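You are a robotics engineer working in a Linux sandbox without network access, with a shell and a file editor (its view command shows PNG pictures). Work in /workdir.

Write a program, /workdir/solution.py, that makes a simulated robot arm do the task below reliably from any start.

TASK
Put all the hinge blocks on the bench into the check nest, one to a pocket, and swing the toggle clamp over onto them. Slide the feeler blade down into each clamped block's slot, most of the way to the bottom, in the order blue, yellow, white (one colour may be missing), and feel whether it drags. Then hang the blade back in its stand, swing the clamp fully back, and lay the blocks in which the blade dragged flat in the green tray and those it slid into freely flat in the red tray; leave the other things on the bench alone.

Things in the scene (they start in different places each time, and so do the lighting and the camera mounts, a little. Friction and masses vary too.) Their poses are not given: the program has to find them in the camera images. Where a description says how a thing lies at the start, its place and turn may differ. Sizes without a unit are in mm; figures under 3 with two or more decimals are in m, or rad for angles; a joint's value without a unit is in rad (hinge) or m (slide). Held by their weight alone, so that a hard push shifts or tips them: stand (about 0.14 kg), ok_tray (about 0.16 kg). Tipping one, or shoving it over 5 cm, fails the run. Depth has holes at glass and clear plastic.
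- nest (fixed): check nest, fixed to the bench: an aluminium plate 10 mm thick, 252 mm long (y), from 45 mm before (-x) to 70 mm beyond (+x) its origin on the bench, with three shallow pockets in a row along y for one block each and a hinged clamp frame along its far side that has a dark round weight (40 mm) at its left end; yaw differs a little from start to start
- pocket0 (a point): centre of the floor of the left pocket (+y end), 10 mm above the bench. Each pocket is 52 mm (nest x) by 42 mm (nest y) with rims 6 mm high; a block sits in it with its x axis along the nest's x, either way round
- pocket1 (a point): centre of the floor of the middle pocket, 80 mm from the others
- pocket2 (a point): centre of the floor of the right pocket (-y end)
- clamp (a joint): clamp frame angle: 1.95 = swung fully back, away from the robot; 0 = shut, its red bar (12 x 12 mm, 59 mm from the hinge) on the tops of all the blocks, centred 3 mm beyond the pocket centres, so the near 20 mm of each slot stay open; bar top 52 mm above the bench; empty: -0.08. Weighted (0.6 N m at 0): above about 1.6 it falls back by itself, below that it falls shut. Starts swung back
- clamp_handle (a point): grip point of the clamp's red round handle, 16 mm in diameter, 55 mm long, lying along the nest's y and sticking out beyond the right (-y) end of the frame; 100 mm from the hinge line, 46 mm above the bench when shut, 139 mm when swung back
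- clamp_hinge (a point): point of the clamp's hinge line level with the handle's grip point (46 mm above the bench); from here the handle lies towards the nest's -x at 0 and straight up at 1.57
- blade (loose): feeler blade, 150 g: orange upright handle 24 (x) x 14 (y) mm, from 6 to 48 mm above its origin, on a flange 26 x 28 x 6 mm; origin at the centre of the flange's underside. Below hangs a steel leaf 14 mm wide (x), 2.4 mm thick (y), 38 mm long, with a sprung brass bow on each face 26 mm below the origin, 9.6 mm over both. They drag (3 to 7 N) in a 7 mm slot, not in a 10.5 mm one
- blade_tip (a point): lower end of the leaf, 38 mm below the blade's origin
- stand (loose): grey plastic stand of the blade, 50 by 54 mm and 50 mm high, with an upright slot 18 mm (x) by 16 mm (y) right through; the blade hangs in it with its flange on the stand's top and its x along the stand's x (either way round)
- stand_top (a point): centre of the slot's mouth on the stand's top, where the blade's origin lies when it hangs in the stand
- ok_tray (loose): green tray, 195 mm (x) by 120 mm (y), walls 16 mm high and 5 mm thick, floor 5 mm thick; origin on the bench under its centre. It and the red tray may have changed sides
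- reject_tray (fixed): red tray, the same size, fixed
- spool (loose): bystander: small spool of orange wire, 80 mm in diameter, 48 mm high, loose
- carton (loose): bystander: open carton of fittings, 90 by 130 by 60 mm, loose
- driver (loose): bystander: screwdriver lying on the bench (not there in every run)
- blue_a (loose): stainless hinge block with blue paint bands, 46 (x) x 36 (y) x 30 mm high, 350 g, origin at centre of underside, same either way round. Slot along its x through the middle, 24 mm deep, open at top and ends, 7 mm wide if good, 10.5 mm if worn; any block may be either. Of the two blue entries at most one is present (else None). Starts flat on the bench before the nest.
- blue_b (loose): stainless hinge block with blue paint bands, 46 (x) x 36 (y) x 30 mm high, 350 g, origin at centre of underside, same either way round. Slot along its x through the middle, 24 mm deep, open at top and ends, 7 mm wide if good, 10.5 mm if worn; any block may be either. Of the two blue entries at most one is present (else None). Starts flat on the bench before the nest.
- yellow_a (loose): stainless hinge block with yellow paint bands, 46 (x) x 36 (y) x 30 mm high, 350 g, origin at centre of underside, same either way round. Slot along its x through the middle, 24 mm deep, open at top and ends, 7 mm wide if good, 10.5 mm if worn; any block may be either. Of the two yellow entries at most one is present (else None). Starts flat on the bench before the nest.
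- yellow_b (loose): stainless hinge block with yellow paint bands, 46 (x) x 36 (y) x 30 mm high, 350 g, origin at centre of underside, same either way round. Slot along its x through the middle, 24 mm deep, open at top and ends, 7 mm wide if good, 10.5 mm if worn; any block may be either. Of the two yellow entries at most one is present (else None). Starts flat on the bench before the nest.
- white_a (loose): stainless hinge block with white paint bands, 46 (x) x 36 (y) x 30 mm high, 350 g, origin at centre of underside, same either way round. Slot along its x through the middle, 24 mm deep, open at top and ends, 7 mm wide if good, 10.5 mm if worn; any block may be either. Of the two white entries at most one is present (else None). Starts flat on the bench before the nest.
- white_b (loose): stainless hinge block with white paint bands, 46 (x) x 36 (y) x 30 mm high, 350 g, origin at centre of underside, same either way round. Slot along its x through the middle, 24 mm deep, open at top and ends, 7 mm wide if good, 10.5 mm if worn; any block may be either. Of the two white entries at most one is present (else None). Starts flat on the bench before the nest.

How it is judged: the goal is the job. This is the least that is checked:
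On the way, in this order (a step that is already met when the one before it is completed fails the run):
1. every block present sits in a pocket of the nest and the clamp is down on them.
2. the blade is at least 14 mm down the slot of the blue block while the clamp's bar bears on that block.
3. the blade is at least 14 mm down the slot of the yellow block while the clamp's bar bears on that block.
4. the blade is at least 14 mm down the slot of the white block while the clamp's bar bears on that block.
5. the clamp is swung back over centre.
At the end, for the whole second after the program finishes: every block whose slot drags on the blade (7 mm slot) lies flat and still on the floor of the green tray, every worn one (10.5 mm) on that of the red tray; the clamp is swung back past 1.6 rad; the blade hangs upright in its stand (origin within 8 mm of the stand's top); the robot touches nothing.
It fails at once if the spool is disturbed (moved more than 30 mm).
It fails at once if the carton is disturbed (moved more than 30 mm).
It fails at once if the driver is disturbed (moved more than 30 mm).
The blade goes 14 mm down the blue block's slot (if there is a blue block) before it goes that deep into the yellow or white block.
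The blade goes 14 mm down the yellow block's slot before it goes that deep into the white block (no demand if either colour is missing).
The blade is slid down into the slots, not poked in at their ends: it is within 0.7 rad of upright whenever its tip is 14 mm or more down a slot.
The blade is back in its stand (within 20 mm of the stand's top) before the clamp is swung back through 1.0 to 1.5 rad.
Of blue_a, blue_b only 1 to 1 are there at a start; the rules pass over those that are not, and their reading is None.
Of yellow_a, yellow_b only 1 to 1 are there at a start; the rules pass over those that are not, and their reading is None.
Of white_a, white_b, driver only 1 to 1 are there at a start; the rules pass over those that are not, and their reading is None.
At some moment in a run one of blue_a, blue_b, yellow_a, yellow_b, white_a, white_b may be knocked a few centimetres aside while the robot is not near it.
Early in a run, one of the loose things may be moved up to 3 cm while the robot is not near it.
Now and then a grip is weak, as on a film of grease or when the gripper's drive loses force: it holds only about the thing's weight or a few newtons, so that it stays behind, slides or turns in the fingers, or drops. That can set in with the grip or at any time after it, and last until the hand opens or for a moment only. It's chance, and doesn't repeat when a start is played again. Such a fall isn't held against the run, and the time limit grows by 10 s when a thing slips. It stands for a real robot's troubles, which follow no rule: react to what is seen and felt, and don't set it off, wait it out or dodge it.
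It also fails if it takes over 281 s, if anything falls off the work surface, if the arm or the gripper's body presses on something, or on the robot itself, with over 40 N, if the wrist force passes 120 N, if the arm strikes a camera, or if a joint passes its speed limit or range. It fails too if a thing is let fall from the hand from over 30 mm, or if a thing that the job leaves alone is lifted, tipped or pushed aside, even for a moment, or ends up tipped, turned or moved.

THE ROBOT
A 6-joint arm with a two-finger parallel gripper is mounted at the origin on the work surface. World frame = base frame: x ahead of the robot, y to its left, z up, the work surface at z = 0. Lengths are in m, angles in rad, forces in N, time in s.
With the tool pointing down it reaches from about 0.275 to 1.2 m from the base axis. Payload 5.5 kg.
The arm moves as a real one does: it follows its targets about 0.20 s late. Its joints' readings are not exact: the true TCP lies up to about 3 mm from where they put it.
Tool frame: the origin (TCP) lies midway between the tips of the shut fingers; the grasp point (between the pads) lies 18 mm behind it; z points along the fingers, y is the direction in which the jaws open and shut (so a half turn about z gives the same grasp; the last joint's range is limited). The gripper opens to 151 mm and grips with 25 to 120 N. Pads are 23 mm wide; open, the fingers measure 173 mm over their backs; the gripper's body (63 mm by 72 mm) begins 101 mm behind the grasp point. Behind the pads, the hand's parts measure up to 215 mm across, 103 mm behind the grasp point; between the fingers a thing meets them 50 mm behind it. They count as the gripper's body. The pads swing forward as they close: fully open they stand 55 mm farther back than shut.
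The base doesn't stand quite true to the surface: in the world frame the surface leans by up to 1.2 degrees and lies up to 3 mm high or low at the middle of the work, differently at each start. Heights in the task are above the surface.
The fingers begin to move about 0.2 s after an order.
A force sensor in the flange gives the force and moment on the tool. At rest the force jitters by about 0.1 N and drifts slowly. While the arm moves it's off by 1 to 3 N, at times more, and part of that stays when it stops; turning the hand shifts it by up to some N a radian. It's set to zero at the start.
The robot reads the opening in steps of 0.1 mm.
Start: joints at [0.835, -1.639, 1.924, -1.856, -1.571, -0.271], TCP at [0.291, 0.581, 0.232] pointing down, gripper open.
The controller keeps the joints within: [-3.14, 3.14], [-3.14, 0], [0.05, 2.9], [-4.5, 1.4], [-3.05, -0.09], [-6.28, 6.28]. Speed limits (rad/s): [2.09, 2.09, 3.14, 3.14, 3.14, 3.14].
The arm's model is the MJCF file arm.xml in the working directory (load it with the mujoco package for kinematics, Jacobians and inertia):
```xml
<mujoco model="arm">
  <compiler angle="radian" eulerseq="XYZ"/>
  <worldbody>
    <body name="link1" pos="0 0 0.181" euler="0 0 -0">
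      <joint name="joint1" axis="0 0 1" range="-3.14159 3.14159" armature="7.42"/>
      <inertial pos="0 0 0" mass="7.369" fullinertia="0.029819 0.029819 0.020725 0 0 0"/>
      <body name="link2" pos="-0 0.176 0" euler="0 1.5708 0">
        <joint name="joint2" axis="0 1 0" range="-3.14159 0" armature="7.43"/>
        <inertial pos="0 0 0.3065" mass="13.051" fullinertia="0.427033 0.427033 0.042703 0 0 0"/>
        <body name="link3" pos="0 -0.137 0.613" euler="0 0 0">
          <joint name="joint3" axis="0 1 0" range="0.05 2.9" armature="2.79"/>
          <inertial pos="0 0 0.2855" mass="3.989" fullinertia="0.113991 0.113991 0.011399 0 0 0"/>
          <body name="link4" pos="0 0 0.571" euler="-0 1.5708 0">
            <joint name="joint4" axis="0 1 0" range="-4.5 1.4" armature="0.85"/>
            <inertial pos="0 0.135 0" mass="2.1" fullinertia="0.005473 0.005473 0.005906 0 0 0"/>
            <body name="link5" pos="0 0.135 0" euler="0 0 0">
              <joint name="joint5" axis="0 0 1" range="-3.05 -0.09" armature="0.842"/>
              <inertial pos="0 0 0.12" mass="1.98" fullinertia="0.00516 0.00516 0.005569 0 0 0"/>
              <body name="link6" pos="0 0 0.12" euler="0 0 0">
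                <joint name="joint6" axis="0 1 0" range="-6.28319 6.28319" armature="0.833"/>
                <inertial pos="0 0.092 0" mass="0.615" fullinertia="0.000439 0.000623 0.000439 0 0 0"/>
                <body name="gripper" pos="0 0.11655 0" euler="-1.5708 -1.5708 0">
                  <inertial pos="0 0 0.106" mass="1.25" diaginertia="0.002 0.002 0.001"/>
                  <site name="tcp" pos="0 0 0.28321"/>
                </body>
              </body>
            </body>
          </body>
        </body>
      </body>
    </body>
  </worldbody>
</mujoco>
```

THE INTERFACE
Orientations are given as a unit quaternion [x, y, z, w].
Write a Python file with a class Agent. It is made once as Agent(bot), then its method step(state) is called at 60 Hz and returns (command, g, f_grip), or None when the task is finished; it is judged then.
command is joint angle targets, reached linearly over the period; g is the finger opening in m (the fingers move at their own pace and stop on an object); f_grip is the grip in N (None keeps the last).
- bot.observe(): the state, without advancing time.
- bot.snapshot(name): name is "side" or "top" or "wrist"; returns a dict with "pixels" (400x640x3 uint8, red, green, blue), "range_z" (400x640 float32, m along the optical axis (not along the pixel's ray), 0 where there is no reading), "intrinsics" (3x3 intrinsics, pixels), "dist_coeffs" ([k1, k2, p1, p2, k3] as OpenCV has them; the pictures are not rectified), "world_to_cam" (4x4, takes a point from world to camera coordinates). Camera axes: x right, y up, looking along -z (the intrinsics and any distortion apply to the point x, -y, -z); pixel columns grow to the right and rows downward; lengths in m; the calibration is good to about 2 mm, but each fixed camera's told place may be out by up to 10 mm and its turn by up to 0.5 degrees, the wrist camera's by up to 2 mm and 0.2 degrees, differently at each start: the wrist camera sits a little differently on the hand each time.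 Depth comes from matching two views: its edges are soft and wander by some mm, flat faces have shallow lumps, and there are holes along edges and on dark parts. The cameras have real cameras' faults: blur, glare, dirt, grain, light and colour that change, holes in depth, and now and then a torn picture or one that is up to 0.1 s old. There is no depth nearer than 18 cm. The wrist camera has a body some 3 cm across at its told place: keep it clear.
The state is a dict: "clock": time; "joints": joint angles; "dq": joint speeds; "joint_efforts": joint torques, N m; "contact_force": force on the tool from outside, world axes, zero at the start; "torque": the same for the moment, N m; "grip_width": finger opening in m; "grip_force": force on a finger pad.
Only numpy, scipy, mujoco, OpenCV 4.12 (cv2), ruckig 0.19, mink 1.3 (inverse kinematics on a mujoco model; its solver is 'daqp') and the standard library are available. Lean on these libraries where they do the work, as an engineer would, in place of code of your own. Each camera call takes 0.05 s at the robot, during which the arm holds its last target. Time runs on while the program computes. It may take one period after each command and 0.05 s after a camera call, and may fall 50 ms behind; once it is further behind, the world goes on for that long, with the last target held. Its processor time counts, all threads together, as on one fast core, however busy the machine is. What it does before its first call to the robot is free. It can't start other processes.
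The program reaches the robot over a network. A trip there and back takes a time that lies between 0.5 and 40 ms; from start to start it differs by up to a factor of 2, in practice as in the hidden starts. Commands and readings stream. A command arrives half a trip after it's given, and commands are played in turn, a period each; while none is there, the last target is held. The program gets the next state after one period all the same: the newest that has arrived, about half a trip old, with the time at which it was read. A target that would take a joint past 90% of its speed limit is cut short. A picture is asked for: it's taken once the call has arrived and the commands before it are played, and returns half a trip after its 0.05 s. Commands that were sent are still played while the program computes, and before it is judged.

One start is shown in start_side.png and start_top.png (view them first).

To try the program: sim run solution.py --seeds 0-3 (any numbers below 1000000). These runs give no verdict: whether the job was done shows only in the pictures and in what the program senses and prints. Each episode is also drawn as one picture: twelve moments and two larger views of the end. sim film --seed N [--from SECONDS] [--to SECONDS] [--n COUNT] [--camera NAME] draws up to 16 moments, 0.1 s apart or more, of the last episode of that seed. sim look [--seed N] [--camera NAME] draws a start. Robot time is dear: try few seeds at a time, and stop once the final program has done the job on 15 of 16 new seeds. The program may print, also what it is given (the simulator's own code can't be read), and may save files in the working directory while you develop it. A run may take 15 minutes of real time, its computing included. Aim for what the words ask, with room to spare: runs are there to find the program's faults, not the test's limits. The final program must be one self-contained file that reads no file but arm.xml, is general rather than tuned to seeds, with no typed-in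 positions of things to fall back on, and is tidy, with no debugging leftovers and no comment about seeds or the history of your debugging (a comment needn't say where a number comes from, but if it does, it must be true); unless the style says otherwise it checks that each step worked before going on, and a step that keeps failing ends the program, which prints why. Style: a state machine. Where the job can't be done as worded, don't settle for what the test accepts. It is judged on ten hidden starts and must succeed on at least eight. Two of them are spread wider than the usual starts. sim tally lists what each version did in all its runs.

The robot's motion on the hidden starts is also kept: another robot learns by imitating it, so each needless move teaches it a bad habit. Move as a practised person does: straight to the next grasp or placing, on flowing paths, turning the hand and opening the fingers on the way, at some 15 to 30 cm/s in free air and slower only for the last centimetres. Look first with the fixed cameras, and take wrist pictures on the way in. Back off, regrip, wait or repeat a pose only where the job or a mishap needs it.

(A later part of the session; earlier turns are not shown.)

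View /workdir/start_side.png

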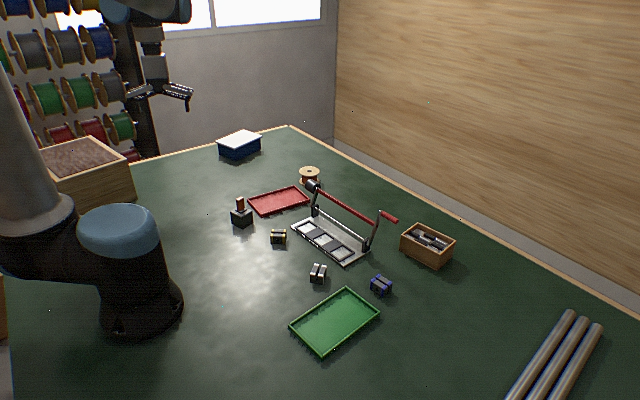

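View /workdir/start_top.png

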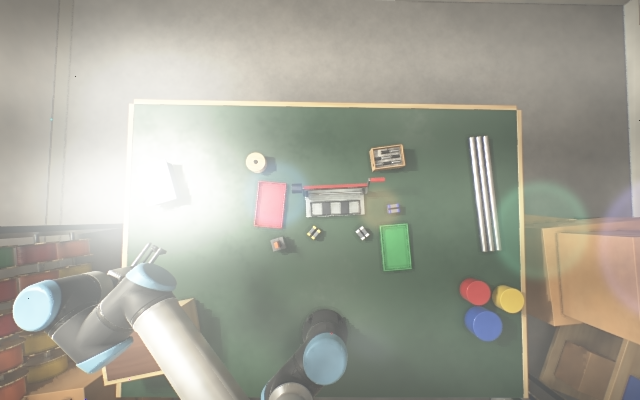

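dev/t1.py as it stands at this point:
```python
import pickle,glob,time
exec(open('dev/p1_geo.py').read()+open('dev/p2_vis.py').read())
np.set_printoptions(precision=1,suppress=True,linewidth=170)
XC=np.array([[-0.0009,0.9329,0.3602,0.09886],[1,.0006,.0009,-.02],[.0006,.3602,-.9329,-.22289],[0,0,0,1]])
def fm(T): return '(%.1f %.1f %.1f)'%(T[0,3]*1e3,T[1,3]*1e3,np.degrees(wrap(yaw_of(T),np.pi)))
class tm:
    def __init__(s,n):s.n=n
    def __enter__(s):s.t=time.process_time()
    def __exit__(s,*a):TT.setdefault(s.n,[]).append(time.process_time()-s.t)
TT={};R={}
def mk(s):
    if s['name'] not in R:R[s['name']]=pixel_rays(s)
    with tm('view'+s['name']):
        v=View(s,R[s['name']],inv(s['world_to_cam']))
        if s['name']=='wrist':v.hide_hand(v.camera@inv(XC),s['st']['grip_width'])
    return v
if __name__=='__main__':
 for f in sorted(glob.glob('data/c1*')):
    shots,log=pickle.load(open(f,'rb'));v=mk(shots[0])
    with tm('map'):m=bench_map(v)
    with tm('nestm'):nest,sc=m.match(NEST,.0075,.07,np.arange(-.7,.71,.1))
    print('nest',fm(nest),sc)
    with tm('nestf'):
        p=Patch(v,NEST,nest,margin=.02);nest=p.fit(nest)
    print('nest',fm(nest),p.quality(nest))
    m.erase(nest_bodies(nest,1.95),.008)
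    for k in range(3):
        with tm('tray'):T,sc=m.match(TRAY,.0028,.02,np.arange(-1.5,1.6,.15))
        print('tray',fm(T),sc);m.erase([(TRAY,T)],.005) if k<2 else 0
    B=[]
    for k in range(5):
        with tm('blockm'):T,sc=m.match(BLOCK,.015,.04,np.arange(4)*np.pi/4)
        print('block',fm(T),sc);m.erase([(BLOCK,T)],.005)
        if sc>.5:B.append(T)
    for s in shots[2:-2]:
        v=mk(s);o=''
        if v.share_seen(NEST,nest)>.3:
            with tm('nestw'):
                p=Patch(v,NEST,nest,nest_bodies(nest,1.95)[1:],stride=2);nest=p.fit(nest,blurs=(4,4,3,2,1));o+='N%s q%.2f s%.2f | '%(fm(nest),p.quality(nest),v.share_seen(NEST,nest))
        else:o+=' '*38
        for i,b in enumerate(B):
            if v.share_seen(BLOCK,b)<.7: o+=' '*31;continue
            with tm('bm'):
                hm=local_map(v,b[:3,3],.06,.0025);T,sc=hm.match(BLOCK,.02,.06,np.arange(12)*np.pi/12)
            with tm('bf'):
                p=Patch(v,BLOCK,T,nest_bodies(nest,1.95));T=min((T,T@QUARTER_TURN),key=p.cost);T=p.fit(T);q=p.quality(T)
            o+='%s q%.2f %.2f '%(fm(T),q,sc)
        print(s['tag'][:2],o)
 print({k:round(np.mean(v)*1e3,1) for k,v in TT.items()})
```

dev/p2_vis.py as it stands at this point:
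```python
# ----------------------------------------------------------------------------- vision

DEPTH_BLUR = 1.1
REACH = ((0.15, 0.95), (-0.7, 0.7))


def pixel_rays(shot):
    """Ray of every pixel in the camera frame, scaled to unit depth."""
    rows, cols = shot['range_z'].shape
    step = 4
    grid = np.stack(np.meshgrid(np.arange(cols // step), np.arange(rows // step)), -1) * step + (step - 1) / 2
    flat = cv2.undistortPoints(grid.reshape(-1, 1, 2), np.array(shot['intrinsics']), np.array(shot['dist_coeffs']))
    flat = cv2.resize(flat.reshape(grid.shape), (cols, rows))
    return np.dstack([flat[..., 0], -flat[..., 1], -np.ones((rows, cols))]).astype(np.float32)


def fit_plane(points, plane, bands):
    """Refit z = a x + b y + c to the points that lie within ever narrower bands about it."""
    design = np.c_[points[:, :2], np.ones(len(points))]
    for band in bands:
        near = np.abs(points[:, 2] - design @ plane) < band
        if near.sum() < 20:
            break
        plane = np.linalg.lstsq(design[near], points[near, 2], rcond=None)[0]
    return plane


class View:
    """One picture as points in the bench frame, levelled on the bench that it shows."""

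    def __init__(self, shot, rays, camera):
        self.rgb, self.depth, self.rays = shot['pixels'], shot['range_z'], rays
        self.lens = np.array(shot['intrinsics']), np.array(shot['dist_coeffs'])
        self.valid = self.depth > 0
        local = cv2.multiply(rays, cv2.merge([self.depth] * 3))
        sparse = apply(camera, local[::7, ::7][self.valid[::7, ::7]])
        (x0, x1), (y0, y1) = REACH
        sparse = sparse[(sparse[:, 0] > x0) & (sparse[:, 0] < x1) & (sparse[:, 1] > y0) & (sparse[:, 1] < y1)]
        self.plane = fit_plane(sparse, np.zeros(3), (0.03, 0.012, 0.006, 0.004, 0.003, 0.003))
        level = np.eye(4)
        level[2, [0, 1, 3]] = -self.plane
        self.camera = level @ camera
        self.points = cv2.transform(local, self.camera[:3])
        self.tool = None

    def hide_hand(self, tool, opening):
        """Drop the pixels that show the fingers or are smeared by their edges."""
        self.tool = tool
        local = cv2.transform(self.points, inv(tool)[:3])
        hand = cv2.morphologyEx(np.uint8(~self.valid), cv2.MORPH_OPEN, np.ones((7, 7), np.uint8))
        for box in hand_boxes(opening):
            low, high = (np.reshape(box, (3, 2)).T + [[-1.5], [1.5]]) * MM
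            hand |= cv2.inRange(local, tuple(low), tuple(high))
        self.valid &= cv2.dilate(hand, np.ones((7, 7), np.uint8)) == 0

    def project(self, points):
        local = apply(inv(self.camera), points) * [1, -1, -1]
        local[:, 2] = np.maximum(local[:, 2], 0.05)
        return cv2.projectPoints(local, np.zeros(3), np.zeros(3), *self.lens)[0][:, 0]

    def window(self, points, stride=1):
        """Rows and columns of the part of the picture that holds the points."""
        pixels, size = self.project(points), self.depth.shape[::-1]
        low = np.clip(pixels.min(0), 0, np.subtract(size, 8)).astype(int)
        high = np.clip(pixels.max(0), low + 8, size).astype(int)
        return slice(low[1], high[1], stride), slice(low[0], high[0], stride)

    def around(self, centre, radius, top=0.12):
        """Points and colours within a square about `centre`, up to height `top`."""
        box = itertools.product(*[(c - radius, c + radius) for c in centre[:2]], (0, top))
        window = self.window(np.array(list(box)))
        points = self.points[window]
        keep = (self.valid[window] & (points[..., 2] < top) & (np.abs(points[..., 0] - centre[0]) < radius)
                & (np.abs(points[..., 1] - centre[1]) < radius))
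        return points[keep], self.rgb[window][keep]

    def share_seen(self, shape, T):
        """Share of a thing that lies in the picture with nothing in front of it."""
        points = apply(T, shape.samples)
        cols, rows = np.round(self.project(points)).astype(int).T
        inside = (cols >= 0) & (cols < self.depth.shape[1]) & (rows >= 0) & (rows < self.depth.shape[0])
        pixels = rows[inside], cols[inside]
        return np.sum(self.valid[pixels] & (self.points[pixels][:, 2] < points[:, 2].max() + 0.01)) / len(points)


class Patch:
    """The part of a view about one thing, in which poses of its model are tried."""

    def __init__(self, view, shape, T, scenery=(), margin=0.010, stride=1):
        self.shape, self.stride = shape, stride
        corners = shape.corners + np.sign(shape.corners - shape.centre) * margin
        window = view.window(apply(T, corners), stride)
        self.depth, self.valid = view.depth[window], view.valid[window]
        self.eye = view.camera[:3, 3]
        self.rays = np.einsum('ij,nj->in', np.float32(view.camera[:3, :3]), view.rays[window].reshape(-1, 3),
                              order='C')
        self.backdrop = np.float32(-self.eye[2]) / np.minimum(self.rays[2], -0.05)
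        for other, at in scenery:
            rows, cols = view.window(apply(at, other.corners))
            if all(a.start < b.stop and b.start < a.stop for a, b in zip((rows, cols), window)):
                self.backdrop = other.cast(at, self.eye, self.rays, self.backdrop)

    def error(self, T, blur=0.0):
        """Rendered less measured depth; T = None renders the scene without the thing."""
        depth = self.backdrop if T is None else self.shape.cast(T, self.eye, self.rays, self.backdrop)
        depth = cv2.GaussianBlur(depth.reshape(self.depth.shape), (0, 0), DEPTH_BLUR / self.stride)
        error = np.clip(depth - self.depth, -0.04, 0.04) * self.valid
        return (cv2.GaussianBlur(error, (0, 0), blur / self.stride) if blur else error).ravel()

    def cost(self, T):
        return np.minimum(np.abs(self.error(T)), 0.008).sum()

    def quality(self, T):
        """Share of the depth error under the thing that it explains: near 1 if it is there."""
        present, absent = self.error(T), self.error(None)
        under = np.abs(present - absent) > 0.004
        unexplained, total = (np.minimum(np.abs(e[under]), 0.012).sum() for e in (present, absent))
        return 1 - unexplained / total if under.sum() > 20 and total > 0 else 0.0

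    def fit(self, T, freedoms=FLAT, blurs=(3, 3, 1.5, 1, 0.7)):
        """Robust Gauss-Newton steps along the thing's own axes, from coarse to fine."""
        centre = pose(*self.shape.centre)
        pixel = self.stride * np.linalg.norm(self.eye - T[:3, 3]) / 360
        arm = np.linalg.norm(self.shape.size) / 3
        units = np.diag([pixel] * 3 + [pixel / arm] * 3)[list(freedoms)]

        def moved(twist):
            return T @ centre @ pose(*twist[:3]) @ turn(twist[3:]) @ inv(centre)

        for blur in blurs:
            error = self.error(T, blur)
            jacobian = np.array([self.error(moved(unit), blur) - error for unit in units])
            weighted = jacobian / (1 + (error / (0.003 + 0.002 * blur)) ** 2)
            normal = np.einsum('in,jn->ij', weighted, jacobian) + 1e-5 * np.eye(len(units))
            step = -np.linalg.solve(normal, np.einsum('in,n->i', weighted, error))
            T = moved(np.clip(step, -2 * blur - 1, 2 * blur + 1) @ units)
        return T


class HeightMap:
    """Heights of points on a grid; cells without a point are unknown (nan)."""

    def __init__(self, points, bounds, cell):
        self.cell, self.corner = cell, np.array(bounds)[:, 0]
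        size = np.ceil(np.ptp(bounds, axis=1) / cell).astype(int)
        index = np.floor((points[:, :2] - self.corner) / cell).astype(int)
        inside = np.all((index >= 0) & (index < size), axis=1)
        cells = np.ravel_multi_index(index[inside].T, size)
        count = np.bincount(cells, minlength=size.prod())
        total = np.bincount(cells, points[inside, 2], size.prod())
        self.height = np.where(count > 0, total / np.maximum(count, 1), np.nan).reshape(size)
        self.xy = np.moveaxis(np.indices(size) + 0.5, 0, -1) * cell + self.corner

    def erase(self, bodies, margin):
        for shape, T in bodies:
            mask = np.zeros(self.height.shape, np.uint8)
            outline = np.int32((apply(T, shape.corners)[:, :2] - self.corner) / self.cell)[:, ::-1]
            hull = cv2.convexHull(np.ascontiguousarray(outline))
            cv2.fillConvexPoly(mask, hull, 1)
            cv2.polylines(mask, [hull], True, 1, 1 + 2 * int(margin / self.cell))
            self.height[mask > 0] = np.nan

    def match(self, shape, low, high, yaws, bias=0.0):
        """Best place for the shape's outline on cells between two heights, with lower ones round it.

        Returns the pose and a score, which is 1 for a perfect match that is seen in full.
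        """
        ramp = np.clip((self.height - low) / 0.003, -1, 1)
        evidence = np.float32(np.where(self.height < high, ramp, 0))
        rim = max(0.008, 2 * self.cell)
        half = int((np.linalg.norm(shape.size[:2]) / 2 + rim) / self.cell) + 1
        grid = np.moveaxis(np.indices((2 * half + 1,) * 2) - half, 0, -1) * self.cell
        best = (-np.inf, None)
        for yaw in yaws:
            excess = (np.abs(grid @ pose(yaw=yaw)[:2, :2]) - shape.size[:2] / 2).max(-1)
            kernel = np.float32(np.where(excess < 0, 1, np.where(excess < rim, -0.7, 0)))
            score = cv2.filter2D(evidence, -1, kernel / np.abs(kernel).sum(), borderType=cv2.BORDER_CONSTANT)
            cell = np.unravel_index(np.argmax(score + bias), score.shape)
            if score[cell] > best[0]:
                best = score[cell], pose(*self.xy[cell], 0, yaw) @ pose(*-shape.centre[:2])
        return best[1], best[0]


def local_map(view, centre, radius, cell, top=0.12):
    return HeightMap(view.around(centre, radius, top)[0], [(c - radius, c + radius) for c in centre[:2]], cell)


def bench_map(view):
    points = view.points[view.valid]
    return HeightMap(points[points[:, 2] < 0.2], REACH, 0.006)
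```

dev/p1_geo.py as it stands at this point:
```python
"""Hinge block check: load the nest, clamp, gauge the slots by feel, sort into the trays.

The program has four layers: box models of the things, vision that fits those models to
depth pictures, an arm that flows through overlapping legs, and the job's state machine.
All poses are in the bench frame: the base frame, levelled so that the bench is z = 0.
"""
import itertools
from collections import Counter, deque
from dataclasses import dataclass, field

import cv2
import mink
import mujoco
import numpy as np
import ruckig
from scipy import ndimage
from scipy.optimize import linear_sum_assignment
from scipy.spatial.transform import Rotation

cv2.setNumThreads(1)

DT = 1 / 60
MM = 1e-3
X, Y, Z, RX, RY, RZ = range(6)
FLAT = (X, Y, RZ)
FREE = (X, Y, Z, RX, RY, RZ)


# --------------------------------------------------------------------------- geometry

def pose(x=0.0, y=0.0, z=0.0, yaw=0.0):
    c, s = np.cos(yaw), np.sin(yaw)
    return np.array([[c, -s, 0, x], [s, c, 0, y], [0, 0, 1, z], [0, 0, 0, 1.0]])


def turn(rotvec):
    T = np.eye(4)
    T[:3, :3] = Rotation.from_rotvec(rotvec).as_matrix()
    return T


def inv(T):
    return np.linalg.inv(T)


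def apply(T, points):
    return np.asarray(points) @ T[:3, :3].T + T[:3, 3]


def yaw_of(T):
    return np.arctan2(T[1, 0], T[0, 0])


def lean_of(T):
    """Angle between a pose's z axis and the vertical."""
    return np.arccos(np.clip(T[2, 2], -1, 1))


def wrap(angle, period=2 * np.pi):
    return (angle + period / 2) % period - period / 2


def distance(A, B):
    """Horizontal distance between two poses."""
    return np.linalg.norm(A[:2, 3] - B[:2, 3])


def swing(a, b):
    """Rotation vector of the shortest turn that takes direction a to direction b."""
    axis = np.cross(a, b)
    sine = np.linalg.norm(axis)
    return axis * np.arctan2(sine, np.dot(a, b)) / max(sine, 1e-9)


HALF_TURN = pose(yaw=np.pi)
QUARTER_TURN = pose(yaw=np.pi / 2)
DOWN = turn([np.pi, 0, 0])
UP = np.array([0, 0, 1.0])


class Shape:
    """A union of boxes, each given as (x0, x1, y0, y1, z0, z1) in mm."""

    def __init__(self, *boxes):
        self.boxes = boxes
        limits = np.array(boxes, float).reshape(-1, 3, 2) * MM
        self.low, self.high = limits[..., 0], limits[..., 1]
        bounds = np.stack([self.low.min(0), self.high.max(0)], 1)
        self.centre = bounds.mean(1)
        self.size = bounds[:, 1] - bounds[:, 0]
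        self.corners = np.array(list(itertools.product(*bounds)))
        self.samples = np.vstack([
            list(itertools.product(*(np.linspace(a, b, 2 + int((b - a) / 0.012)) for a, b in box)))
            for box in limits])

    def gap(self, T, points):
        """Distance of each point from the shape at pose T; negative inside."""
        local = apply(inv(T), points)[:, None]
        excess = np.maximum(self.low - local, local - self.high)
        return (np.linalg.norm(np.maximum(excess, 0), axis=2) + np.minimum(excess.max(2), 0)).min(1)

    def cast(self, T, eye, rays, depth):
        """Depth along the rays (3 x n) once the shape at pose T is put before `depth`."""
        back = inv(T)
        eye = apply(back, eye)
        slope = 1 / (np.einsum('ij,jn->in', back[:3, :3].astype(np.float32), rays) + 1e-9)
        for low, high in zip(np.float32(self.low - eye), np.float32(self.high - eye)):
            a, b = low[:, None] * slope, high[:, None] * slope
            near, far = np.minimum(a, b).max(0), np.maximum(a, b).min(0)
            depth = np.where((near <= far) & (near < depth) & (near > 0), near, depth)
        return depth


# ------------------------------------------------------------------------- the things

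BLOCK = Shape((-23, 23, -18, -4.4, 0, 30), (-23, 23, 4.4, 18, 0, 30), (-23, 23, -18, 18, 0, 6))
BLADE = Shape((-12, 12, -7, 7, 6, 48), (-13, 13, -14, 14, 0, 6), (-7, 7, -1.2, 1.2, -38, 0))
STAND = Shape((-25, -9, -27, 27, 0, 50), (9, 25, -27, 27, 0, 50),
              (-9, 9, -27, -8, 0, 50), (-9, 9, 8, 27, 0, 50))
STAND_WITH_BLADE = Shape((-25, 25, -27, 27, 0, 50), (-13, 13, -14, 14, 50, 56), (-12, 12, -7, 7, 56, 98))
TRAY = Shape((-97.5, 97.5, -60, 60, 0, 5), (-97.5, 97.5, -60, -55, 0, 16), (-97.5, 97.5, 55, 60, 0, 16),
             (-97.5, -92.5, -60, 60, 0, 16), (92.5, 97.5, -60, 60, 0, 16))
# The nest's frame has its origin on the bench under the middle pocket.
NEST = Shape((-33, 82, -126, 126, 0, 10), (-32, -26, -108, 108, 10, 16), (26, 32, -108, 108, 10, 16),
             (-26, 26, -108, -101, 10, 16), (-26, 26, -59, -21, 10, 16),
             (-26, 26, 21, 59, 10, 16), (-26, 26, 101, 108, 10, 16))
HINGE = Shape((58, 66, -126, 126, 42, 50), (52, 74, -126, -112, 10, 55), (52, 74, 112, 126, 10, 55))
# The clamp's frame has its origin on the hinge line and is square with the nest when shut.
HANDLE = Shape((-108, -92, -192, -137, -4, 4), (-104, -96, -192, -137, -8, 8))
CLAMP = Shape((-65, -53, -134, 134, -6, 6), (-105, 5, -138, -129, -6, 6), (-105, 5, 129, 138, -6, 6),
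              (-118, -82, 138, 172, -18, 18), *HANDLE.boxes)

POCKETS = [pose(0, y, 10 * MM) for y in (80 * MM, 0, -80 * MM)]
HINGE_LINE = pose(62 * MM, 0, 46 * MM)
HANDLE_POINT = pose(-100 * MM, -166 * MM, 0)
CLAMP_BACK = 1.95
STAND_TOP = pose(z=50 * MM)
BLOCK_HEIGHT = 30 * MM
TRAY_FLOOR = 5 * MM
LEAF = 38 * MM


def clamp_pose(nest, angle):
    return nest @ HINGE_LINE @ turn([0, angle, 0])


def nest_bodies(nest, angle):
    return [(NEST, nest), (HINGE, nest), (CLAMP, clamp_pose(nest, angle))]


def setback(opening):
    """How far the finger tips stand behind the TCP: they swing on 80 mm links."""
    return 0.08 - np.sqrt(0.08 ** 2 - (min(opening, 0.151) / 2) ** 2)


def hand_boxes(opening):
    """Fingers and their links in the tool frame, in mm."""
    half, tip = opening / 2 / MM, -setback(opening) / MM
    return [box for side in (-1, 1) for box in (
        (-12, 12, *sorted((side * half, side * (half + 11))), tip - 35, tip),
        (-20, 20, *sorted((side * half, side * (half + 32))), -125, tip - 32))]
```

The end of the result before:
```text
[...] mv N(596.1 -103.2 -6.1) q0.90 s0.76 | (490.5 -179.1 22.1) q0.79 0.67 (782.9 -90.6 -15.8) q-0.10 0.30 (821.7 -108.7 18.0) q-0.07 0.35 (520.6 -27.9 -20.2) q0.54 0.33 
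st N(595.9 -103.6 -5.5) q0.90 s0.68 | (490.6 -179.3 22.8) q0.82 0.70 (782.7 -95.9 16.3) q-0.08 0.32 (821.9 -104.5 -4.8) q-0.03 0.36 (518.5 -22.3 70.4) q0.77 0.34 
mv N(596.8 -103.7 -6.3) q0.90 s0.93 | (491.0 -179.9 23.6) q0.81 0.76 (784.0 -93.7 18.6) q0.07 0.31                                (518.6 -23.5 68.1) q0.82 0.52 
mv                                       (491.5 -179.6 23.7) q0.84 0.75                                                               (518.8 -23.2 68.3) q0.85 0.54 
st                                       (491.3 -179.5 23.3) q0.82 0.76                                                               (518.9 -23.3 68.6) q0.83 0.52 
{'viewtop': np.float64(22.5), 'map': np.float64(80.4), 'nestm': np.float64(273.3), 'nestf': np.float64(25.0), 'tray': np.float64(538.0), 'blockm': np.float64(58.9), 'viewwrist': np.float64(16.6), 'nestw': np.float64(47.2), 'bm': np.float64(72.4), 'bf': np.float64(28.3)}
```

```bash
cd /workdir; env | grep -i thread; OPENBLAS_NUM_THREADS=1 python dev/t1.py | tail -1; cat > dev/thr.py <<'E'
import os,time,numpy as np
class Agent:
    def __init__(s,bot):
        print({k:v for k,v in os.environ.items() if 'THREAD' in k})
        a=np.random.rand(100000,3)
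        for _ in range(2):
            t=time.process_time();w=time.time()
            for i in range(10): a@np.eye(3); np.linalg.lstsq(a[:6000],a[:6000,0],rcond=None)
            print(time.process_time()-t,time.time()-w)
    def step(s,st): return None
E
python -c "exec(open('dev/thr.py').read());Agent(0)"; sim run dev/thr.py --seeds 0
```

```text
{'viewtop': np.float64(6.0), 'map': np.float64(43.1), 'nestm': np.float64(198.6), 'nestf': np.float64(17.3), 'tray': np.float64(487.9), 'blockm': np.float64(48.2), 'viewwrist': np.float64(14.3), 'nestw': np.float64(39.7), 'bm': np.float64(66.2), 'bf': np.float64(25.4)}
{}
0.010323657000000042 0.01032567024230957
0.0060239960000000314 0.00603032112121582
seed 0: ran (1.3 s)
  peaks (forces smoothed over 0.04 s; joint_speed as a share of its limit): {'wrist_N': 0.03, 'joint_speed': 0.0}
  printed:
    {'OPENBLAS_NUM_THREADS': '1', 'OPENCV_FOR_THREADS_NUM': '1', 'OMP_NUM_THREADS': '1'}
    0.024004082000000038 0.023560762405395508
    0.01598053899999996 0.015069723129272461
1 run
```

```bash
cd /workdir; python - <<'E'
s=open('dev/p2_vis.py').read()
i=s.index('class HeightMap:')
s=s[:i]+'''class Grid:
    """A plan view of some points, in which outlines are looked for."""

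    def __init__(self, points, bounds, cell):
        self.cell, self.corner = cell, np.array(bounds)[:, 0]
        self.size = tuple(np.ceil(np.ptp(bounds, axis=1) / cell).astype(int))
        index = np.floor((points[:, :2] - self.corner) / cell).astype(int)
        self.inside = np.all((index >= 0) & (index < self.size), axis=1)
        self.cells = np.ravel_multi_index(index[self.inside].T, self.size)
        self.count = np.bincount(self.cells, minlength=np.prod(self.size))
        self.height = self.mean(points[:, 2])
        self.known = self.count.reshape(self.size) > 0

    def mean(self, values):
        total = np.bincount(self.cells, values[self.inside], len(self.count))
        return np.float32(total / np.maximum(self.count, 1)).reshape(self.size)

    def erase(self, bodies, margin):
        mask = np.zeros(self.size, np.uint8)
        for shape, T in bodies:
            for box in zip(shape.low, shape.high):
                corners = apply(T, list(itertools.product(*zip(*box))))
                hull = cv2.convexHull(np.int32((corners[:, 1::-1] - self.corner[::-1]) / self.cell))
                cv2.fillConvexPoly(mask, hull, 1)
                cv2.polylines(mask, [hull], True, 1, 1 + 2 * int(margin / self.cell))
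        self.known &= mask == 0

    def between(self, low, high):
        """Evidence for a thing between two heights: 1 there, -1 where lower, else 0."""
        return np.clip((self.height - low) / 0.003, -1, 1) * (self.known & (self.height < high))

    def match(self, shape, evidence, yaws):
        """Best pose for the shape's outline, with evidence for it inside and against it round about.

        Returns the pose and a score, which is 1 for a perfect match that is seen in full.
        """
        inner = np.round(shape.size[1::-1] / self.cell / 2 - 0.5).astype(int) * 2 + 1
        outer = inner + 2 * max(2, round(0.008 / self.cell))
        side = int(np.hypot(*self.size))
        best = None, -np.inf
        for yaw in yaws:
            warp = cv2.getRotationMatrix2D((0, 0), -np.degrees(yaw), 1)
            warp[:, 2] = side / 2 - warp[:, :2] @ self.size[::-1] / 2
            turned = cv2.warpAffine(np.float32(evidence), warp, (side, side))
            within, overall = (cv2.boxFilter(turned, -1, tuple(size), normalize=False) for size in (inner, outer))
            total = inner.prod() + 0.7 * (outer.prod() - inner.prod())
            _, score, _, cell = cv2.minMaxLoc((within - 0.7 * (overall - within)) / total)
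            if score > best[1]:
                xy = ((cv2.invertAffineTransform(warp) @ [*cell, 1])[::-1] + 0.5) * self.cell + self.corner
                best = pose(*xy, 0, yaw) @ pose(*-shape.centre[:2]), score
        return best


def local_grid(view, centre, radius, cell, top=0.12):
    return Grid(view.around(centre, radius, top)[0], [(c - radius, c + radius) for c in centre[:2]], cell)


def half_circle(count):
    return np.arange(count) * np.pi / count - np.pi / 2


class Overview:
    """The whole bench as the fixed cameras show it, to within a centimetre or so."""

    def __init__(self, views):
        self.views, self.grids, self.hues = views, [], []
        for view in views:
            keep = view.valid & (np.abs(view.points[..., 2] - 0.09) < 0.11)
            grid = Grid(view.points[keep], REACH, 0.006)
            red, green, blue = np.float32(view.rgb[keep]).T
            self.grids.append(grid)
            self.hues.append(grid.mean((red - green) / (red + green + blue + 30)))

    def erase(self, bodies, margin):
        for grid in self.grids:
            grid.erase(bodies, margin)

    def match(self, shape, evidence, yaws):
        """Match on evidence from each camera; the first camera has the most say."""
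        return self.grids[0].match(shape, 0.65 * evidence[0] + 0.35 * evidence[1], yaws)

    def nest(self):
        evidence = [grid.between(0.0075, 0.07) for grid in self.grids]
        T, score = self.match(NEST, evidence, np.arange(-0.8, 0.81, 0.08))
        return T if score > 0.25 else None

    def stand(self):
        """The stand is the narrow thing that is taller than the blocks, with the handle on top."""
        evidence = [(grid.between(0.04, 0.11) + 2.0 * (grid.height > 0.07) * (grid.height < 0.11) * grid.known)
                    for grid in self.grids]
        T, score = self.match(STAND, evidence, [0.0, np.pi / 4])
        return T if score > 0.3 else None

    def tray(self, red):
        evidence = []
        for grid, hue in zip(self.grids, self.hues):
            low = grid.known & (grid.height < 0.02)
            weight = cv2.blur(np.float32(low), (61, 61)) + 1e-6
            rise = grid.height - cv2.blur(grid.height * low, (61, 61)) / weight
            tint = (hue - np.median(hue[low])) * (1 if red else -1)
            evidence.append(low * (np.clip(rise / 0.003 - 0.7, -1, 1) + np.clip(tint / 0.04 - 1, -1, 1)) / 2)
        T, score = self.match(TRAY, evidence, half_circle(20))
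        return T if score > 0.15 else None

    def blocks(self):
        """Places where something the size of a block stands."""
        found = []
        for _ in range(6):
            evidence = [grid.between(0.016, 0.05) for grid in self.grids]
            evidence[0] = np.where(self.grids[0].known, evidence[0], evidence[1])
            T, score = self.match(BLOCK, evidence, half_circle(4))
            if score < 0.42:
                break
            found.append(T)
            self.erase([(BLOCK, T)], 0.006)
        return found


def flat_block(view, near, radius, scenery):
    """The block that stands level, slot up, within `radius` of a place, or None."""
    grid = local_grid(view, near[:3, 3], radius + 0.04, 0.0025)
    grid.erase([body for body in scenery if body[0] not in (NEST, TRAY)], 0.002)
    T, score = grid.match(BLOCK, grid.between(0.021, 0.046), half_circle(12))
    if score < 0.12:
        return None
    points = view.around(T[:3, 3], 0.016, 0.046)[0]
    points = points[points[:, 2] > 0.024]
    if len(points) < 30:
        return None
    T[2, 3] = min((0, TRAY_FLOOR, POCKETS[0][2, 3]), key=lambda z: abs(z + BLOCK_HEIGHT - np.median(points[:, 2])))
    patch = Patch(view, BLOCK, T, scenery)
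    T = patch.fit(min((T, T @ QUARTER_TURN), key=patch.cost))
    return T if patch.quality(T) > 0.66 and is_level(view, T) else None


def is_level(view, T):
    """Whether a block's top lies where it should for the pose T."""
    local = apply(inv(T), view.around(T[:3, 3], 0.03, T[2, 3] + 0.041)[0]) - [0, 0, BLOCK_HEIGHT]
    local = local[(np.abs(local[:, 0]) < 0.02) & (np.abs(np.abs(local[:, 1]) - 0.0115) < 0.0035)]
    if len(local) < 40:
        return False
    plane = fit_plane(local, np.zeros(3), (0.008, 0.004, 0.002))
    return np.hypot(*plane[:2]) < 0.07 and abs(plane[2]) < 0.003


def block_tint(view, T):
    """Blueness of a block's paint bands against its bare steel: above 0 blue, below 0 yellow."""
    points, colours = view.around(T[:3, 3], 0.05, T[2, 3] + 0.05)
    x, y, z = np.abs(apply(inv(T), points) / MM - [0, 0, 20]).T
    red, green, blue = np.float32(colours).T
    tint = (blue - (red + green) / 2) / (colours.max(1) + 10.0)
    body = (y > 7) & (y < 20) & (z < 13)
    bands, steel = tint[body & (x > 16) & (x < 22)], tint[body & (x < 10)]
    if min(len(bands), len(steel)) < 20:
        return None
    return max(np.percentile(bands, (25, 75)) - np.median(steel), key=abs)


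def loose_clusters(view, near, radius, scenery):
    """Groups of points near a place that no known thing accounts for, nearest first."""
    spread = cv2.dilate(view.depth, np.ones((3, 3))) - cv2.erode(view.depth, np.ones((3, 3)))
    points = view.points[view.valid & (spread < 0.008)]
    points = points[(np.linalg.norm(points[:, :2] - near[:2, 3], axis=1) < radius)
                    & (points[:, 2] > 0.006) & (points[:, 2] < 0.13)]
    for shape, T in scenery:
        points = points[shape.gap(T, points) > 0.0035]
    if len(points) < 60:
        return []
    cells = ((points[:, :2] - points[:, :2].min(0)) / 0.004).astype(int)
    count = np.zeros(cells.max(0) + 1)
    np.add.at(count, tuple(cells.T), 1)
    labels = ndimage.label(ndimage.binary_dilation(count >= 4, np.ones((3, 3))), np.ones((3, 3)))[0][tuple(cells.T)]
    clusters = [points[labels == k] for k in range(1, labels.max() + 1) if np.sum(labels == k) >= 60]
    return sorted(clusters, key=lambda c: np.linalg.norm(c[:, :2].mean(0) - near[:2, 3]))


def main_face(points, eye):
    """Frame of the largest flat face among the points: z out of it, x along one of its edges."""
    picks = points[np.random.default_rng(0).integers(len(points), size=(120, 3))]
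    normals = np.cross(picks[:, 1] - picks[:, 0], picks[:, 2] - picks[:, 0])
    normals /= np.linalg.norm(normals, axis=1, keepdims=True) + 1e-12
    close = np.abs(points @ normals.T - np.sum(picks[:, 0] * normals, 1)) < 0.0015
    face = points[close[:, np.argmax(close.sum(0) * normals.any(1))]]
    centre = face.mean(0)
    normal = np.linalg.svd(face - centre, full_matrices=False)[2][2]
    T = pose(*centre) @ turn(swing(UP, normal * np.sign(normal @ (eye - centre))))
    middle, _, degrees = cv2.minAreaRect(np.float32(apply(inv(T), face)[:, :2] / MM))
    return T @ pose(*np.multiply(middle, MM), 0, np.radians(degrees))


def any_pose(view, shape, core, near, radius, scenery):
    """Pose of a thing that may lie any way up, or None. Its box `core` bears its largest faces."""
    # The turns of a cube; both things are the same after a half turn about z, so one of each pair is kept.
    turns = [turn(r) for r in Rotation.create_group('O').as_rotvec()]
    turns = [R for R in turns if R[0, :3].sum() > 0]
    for cluster in loose_clusters(view, near, radius, scenery)[:3]:
        face = main_face(cluster, view.camera[:3, 3])
        guesses = [face @ pose(z=-np.abs(R[:3, 2]) @ core.size / 2) @ inv(R) @ pose(*-core.centre) for R in turns]
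        patch = Patch(view, shape, face @ pose(*-shape.centre), scenery, margin=0.025, stride=2)
        guesses = sorted((patch.fit(T, (X, Y, Z), (4, 3)) for T in guesses), key=patch.cost)[:4]
        guesses = [patch.fit(T, FREE, (3, 3, 2, 2, 1)) for T in guesses]
        patch = Patch(view, shape, guesses[0], scenery, margin=0.015)
        T = min((patch.fit(T, FREE, (1.5, 1)) for T in guesses), key=patch.cost)
        if patch.quality(T) > 0.55:
            return T
    return None


'''
open('dev/p2_vis.py','w').write(s)
s=open('dev/p1_geo.py').read()
s=s.replace("STAND = Shape(","BLOCK_BODY = Shape((-23, 23, -18, 18, 0, 30))\nBLADE_HANDLE, BLADE_FLANGE = Shape(BLADE.boxes[0]), Shape(BLADE.boxes[1])\nSTAND = Shape(",1)
open('dev/p1_geo.py','w').write(s)
E
cat > dev/t2.py <<'E'
from t1 import *
for f in sorted(glob.glob('data/c[01]*')):
    D=pickle.load(open(f,'rb'))
    if isinstance(D,dict):
        for n in ('top','side'):D[n]['name']=n
        shots=[D['top'],D['side']]
    else: shots=D[0]
    with tm('ov'):o=Overview([mk(shots[0]),mk(shots[1])])
    om=o.match
    def mm(*a):
        r=om(*a);print('   ',fm(r[0]),'%.2f'%r[1],end='');return r
    o.match=mm
    with tm('all'):
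        nest=o.nest();o.erase(nest_bodies(nest,1.95),.008);st=o.stand();o.erase([(STAND,st)],.01);o.tray(True);o.tray(False);print();B=o.blocks();print()
    for s in shots[2:8]:
        v=mk(s);out=''
        for b in B:
            if v.share_seen(BLOCK,b)<.7: out+=' '*30;continue
            with tm('fb'):T=flat_block(v,b,.04,nest_bodies(nest,1.95))
            with tm('tint'):out+='%-30s'%('None' if T is None else fm(T)+' %.2f'%(block_tint(v,T) or 9))
        print(out)
    if len(shots)>2:
      with tm('any'):T=any_pose(v,BLOCK,BLOCK_BODY,B[0],.05,nest_bodies(nest,1.95))
      if T is not None: print('any',fm(T),T[2,3],lean_of(T))
      v=mk(shots[4])
      with tm('any'):T=any_pose(v,BLADE,BLADE_HANDLE,st,.05,nest_bodies(nest,1.95))
      if T is not None: print('any blade',fm(T),T[2,3],lean_of(T))
print({k:round(float(np.mean(v))*1e3,1) for k,v in TT.items()})
E
export OPENBLAS_NUM_THREADS=1; python dev/t2.py
```

```text
    (574.0 -43.6 -9.2) 0.61    (381.1 225.6 45.0) 0.73    (360.0 -442.0 0.0) 0.62    (540.0 314.0 0.0) 0.49
    (470.1 -67.1 45.0) 0.62    (448.9 22.0 -45.0) 0.55    (576.0 134.0 -90.0) 0.52    (696.0 296.0 -90.0) 0.37
    (564.9 63.0 4.6) 0.57    (533.8 276.5 45.0) 0.63    (396.0 464.0 0.0) 0.53    (450.0 -244.0 0.0) 0.55
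    (398.0 140.8 -45.0) 0.49    (468.0 -40.0 -90.0) 0.42    (456.0 68.0 -90.0) 0.35
    (569.5 62.0 -0.0) 0.55    (390.0 200.0 0.0) 0.71    (390.0 -418.0 0.0) 0.56    (402.0 386.0 0.0) 0.59
    (426.0 -142.0 -90.0) 0.56    (529.5 -160.5 -45.0) 0.51    (474.4 -3.5 45.0) 0.50    (654.0 -364.0 -90.0) 0.33
(415.9 -136.7 73.5) -0.11                                   (473.4 -2.7 21.3) -0.49       
(419.4 -135.8 76.9) -0.07     (528.7 -154.0 -68.6) 0.48     (476.3 -2.0 21.6) -0.49       
(418.9 -136.1 76.7) -0.08     (528.6 -154.3 -68.7) 0.49     (476.2 -1.9 20.3) -0.48       
(419.9 -136.8 76.1) -0.08     (529.2 -154.5 -67.8) 0.49     (477.1 -2.0 21.1) -0.47       
(421.2 -137.1 76.1) -0.07     (531.1 -155.8 -69.2) 0.49     (478.8 -2.8 20.9) -0.45       
(421.4 -137.3 76.3) -0.08     (531.2 -155.0 -68.8) 0.50     (478.7 -2.9 22.3) -0.44       
any (422.7 -137.2 76.0) 0.0010862387759556745 0.05321735215243206
    (574.0 -43.6 -9.2) 0.61    (381.1 225.6 45.0) 0.73    (360.0 -442.0 0.0) 0.62    (540.0 314.0 0.0) 0.49
    (470.1 -67.1 45.0) 0.62    (448.9 22.0 -45.0) 0.55    (576.0 134.0 -90.0) 0.52    (696.0 296.0 -90.0) 0.37
(459.9 -71.6 63.0) -0.27      (442.6 22.9 56.1) 0.36        (569.7 131.3 -8.0) -0.03      
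(462.5 -71.4 61.9) -0.21      (445.0 22.4 54.0) 0.25        (572.2 131.4 -7.9) -0.01      
(462.0 -71.9 62.6) -0.20      (445.0 22.6 54.3) 0.23        (572.1 131.2 -6.5) -0.01      
(463.3 -71.7 63.8) -0.18      (446.1 22.6 54.9) 0.22        (573.3 131.1 -7.0) -0.02      
(464.6 -72.4 63.6) -0.15      (447.0 21.3 54.7) 0.26        (574.2 130.4 -7.0) -0.01      
(464.4 -72.9 62.9) -0.15      (447.1 21.2 54.5) 0.26        (574.2 130.2 -7.2) -0.01      
any (460.2 -71.5 62.3) 0.0011739555820290855 0.20293466982247088
    (564.9 63.0 4.6) 0.57    (533.8 276.5 45.0) 0.63    (396.0 464.0 0.0) 0.53    (450.0 -244.0 0.0) 0.55
    (398.0 140.8 -45.0) 0.49    (468.0 -40.0 -90.0) 0.42    (456.0 68.0 -90.0) 0.35
                              (469.6 -52.1 -81.1) -0.42     
(403.7 131.0 41.0) -0.05      (472.7 -51.7 -82.5) -0.47     
(403.8 131.1 39.8) -0.05      (472.5 -52.1 -81.9) -0.47     
(404.9 130.4 40.6) -0.05      (473.2 -52.1 -82.1) -0.47     
(406.0 130.1 40.6) -0.03      (474.7 -52.1 -80.1) -0.48     
(406.4 130.4 41.4) -0.04      (475.1 -52.8 -81.2) -0.49     
any (406.1 130.5 41.8) 0.0005439010624063087 0.023356106481618066
    (630.0 8.0 -4.6) 0.53    (470.1 263.8 45.0) 0.74    (414.0 440.0 0.0) 0.50    (414.0 -334.0 0.0) 0.59
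    (478.6 -211.4 -45.0) 0.56    (504.1 -16.2 45.0) 0.55    (444.7 -67.1 -45.0) 0.54    (702.0 308.0 -90.0) 0.36
                              (494.4 -21.9 61.3) 0.39       (431.0 -73.3 46.7) -0.32      
(462.8 -214.1 -15.6) -0.05    (497.2 -22.0 60.1) 0.45       (497.2 -22.0 60.1) 0.45       
(462.5 -214.0 -16.6) -0.04    (497.4 -21.5 60.5) 0.45       (497.4 -21.5 60.4) 0.45       
(462.6 -213.3 -14.2) -0.02    (497.6 -21.4 60.2) 0.44       (434.0 -71.9 49.0) -0.34      
(464.5 -213.7 -15.4) -0.02    (498.7 -21.9 60.2) 0.45       (498.7 -21.9 60.2) 0.45       
(464.5 -213.5 -15.5) -0.03    (499.1 -22.0 59.0) 0.47       (499.1 -22.0 59.0) 0.47       
any (464.7 -214.0 -15.6) 0.00017822800483336364 0.02716335451248063
    (591.0 -103.2 -4.6) 0.54    (444.0 212.0 0.0) 0.83    (486.0 -430.0 0.0) 0.55    (473.7 384.0 9.0) 0.52
    (480.0 -178.0 -90.0) 0.63    (508.3 -20.5 -45.0) 0.52    (684.0 296.0 -90.0) 0.37
                              (512.1 -20.1 66.7) 0.39       
(487.2 -177.4 24.7) -0.45     (514.9 -20.2 68.0) 0.36       
(486.9 -176.9 23.8) -0.45     (515.1 -20.6 67.7) 0.35       
(488.7 -177.7 22.8) -0.45     (515.6 -20.9 68.5) 0.38       
(489.2 -178.3 23.2) -0.40     (517.1 -21.2 67.7) 0.41       
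(489.6 -178.6 23.1) -0.40     (517.0 -21.8 68.7) 0.43       
any (488.9 -177.6 23.0) 0.0006373594300684068 0.056478039527471616
{'viewtop': 25.2, 'viewside': 13.0, 'ov': 143.0, 'all': 187.8, 'viewwrist': 13.3, 'fb': 34.4, 'tint': 2.6, 'any': 300.2}
```

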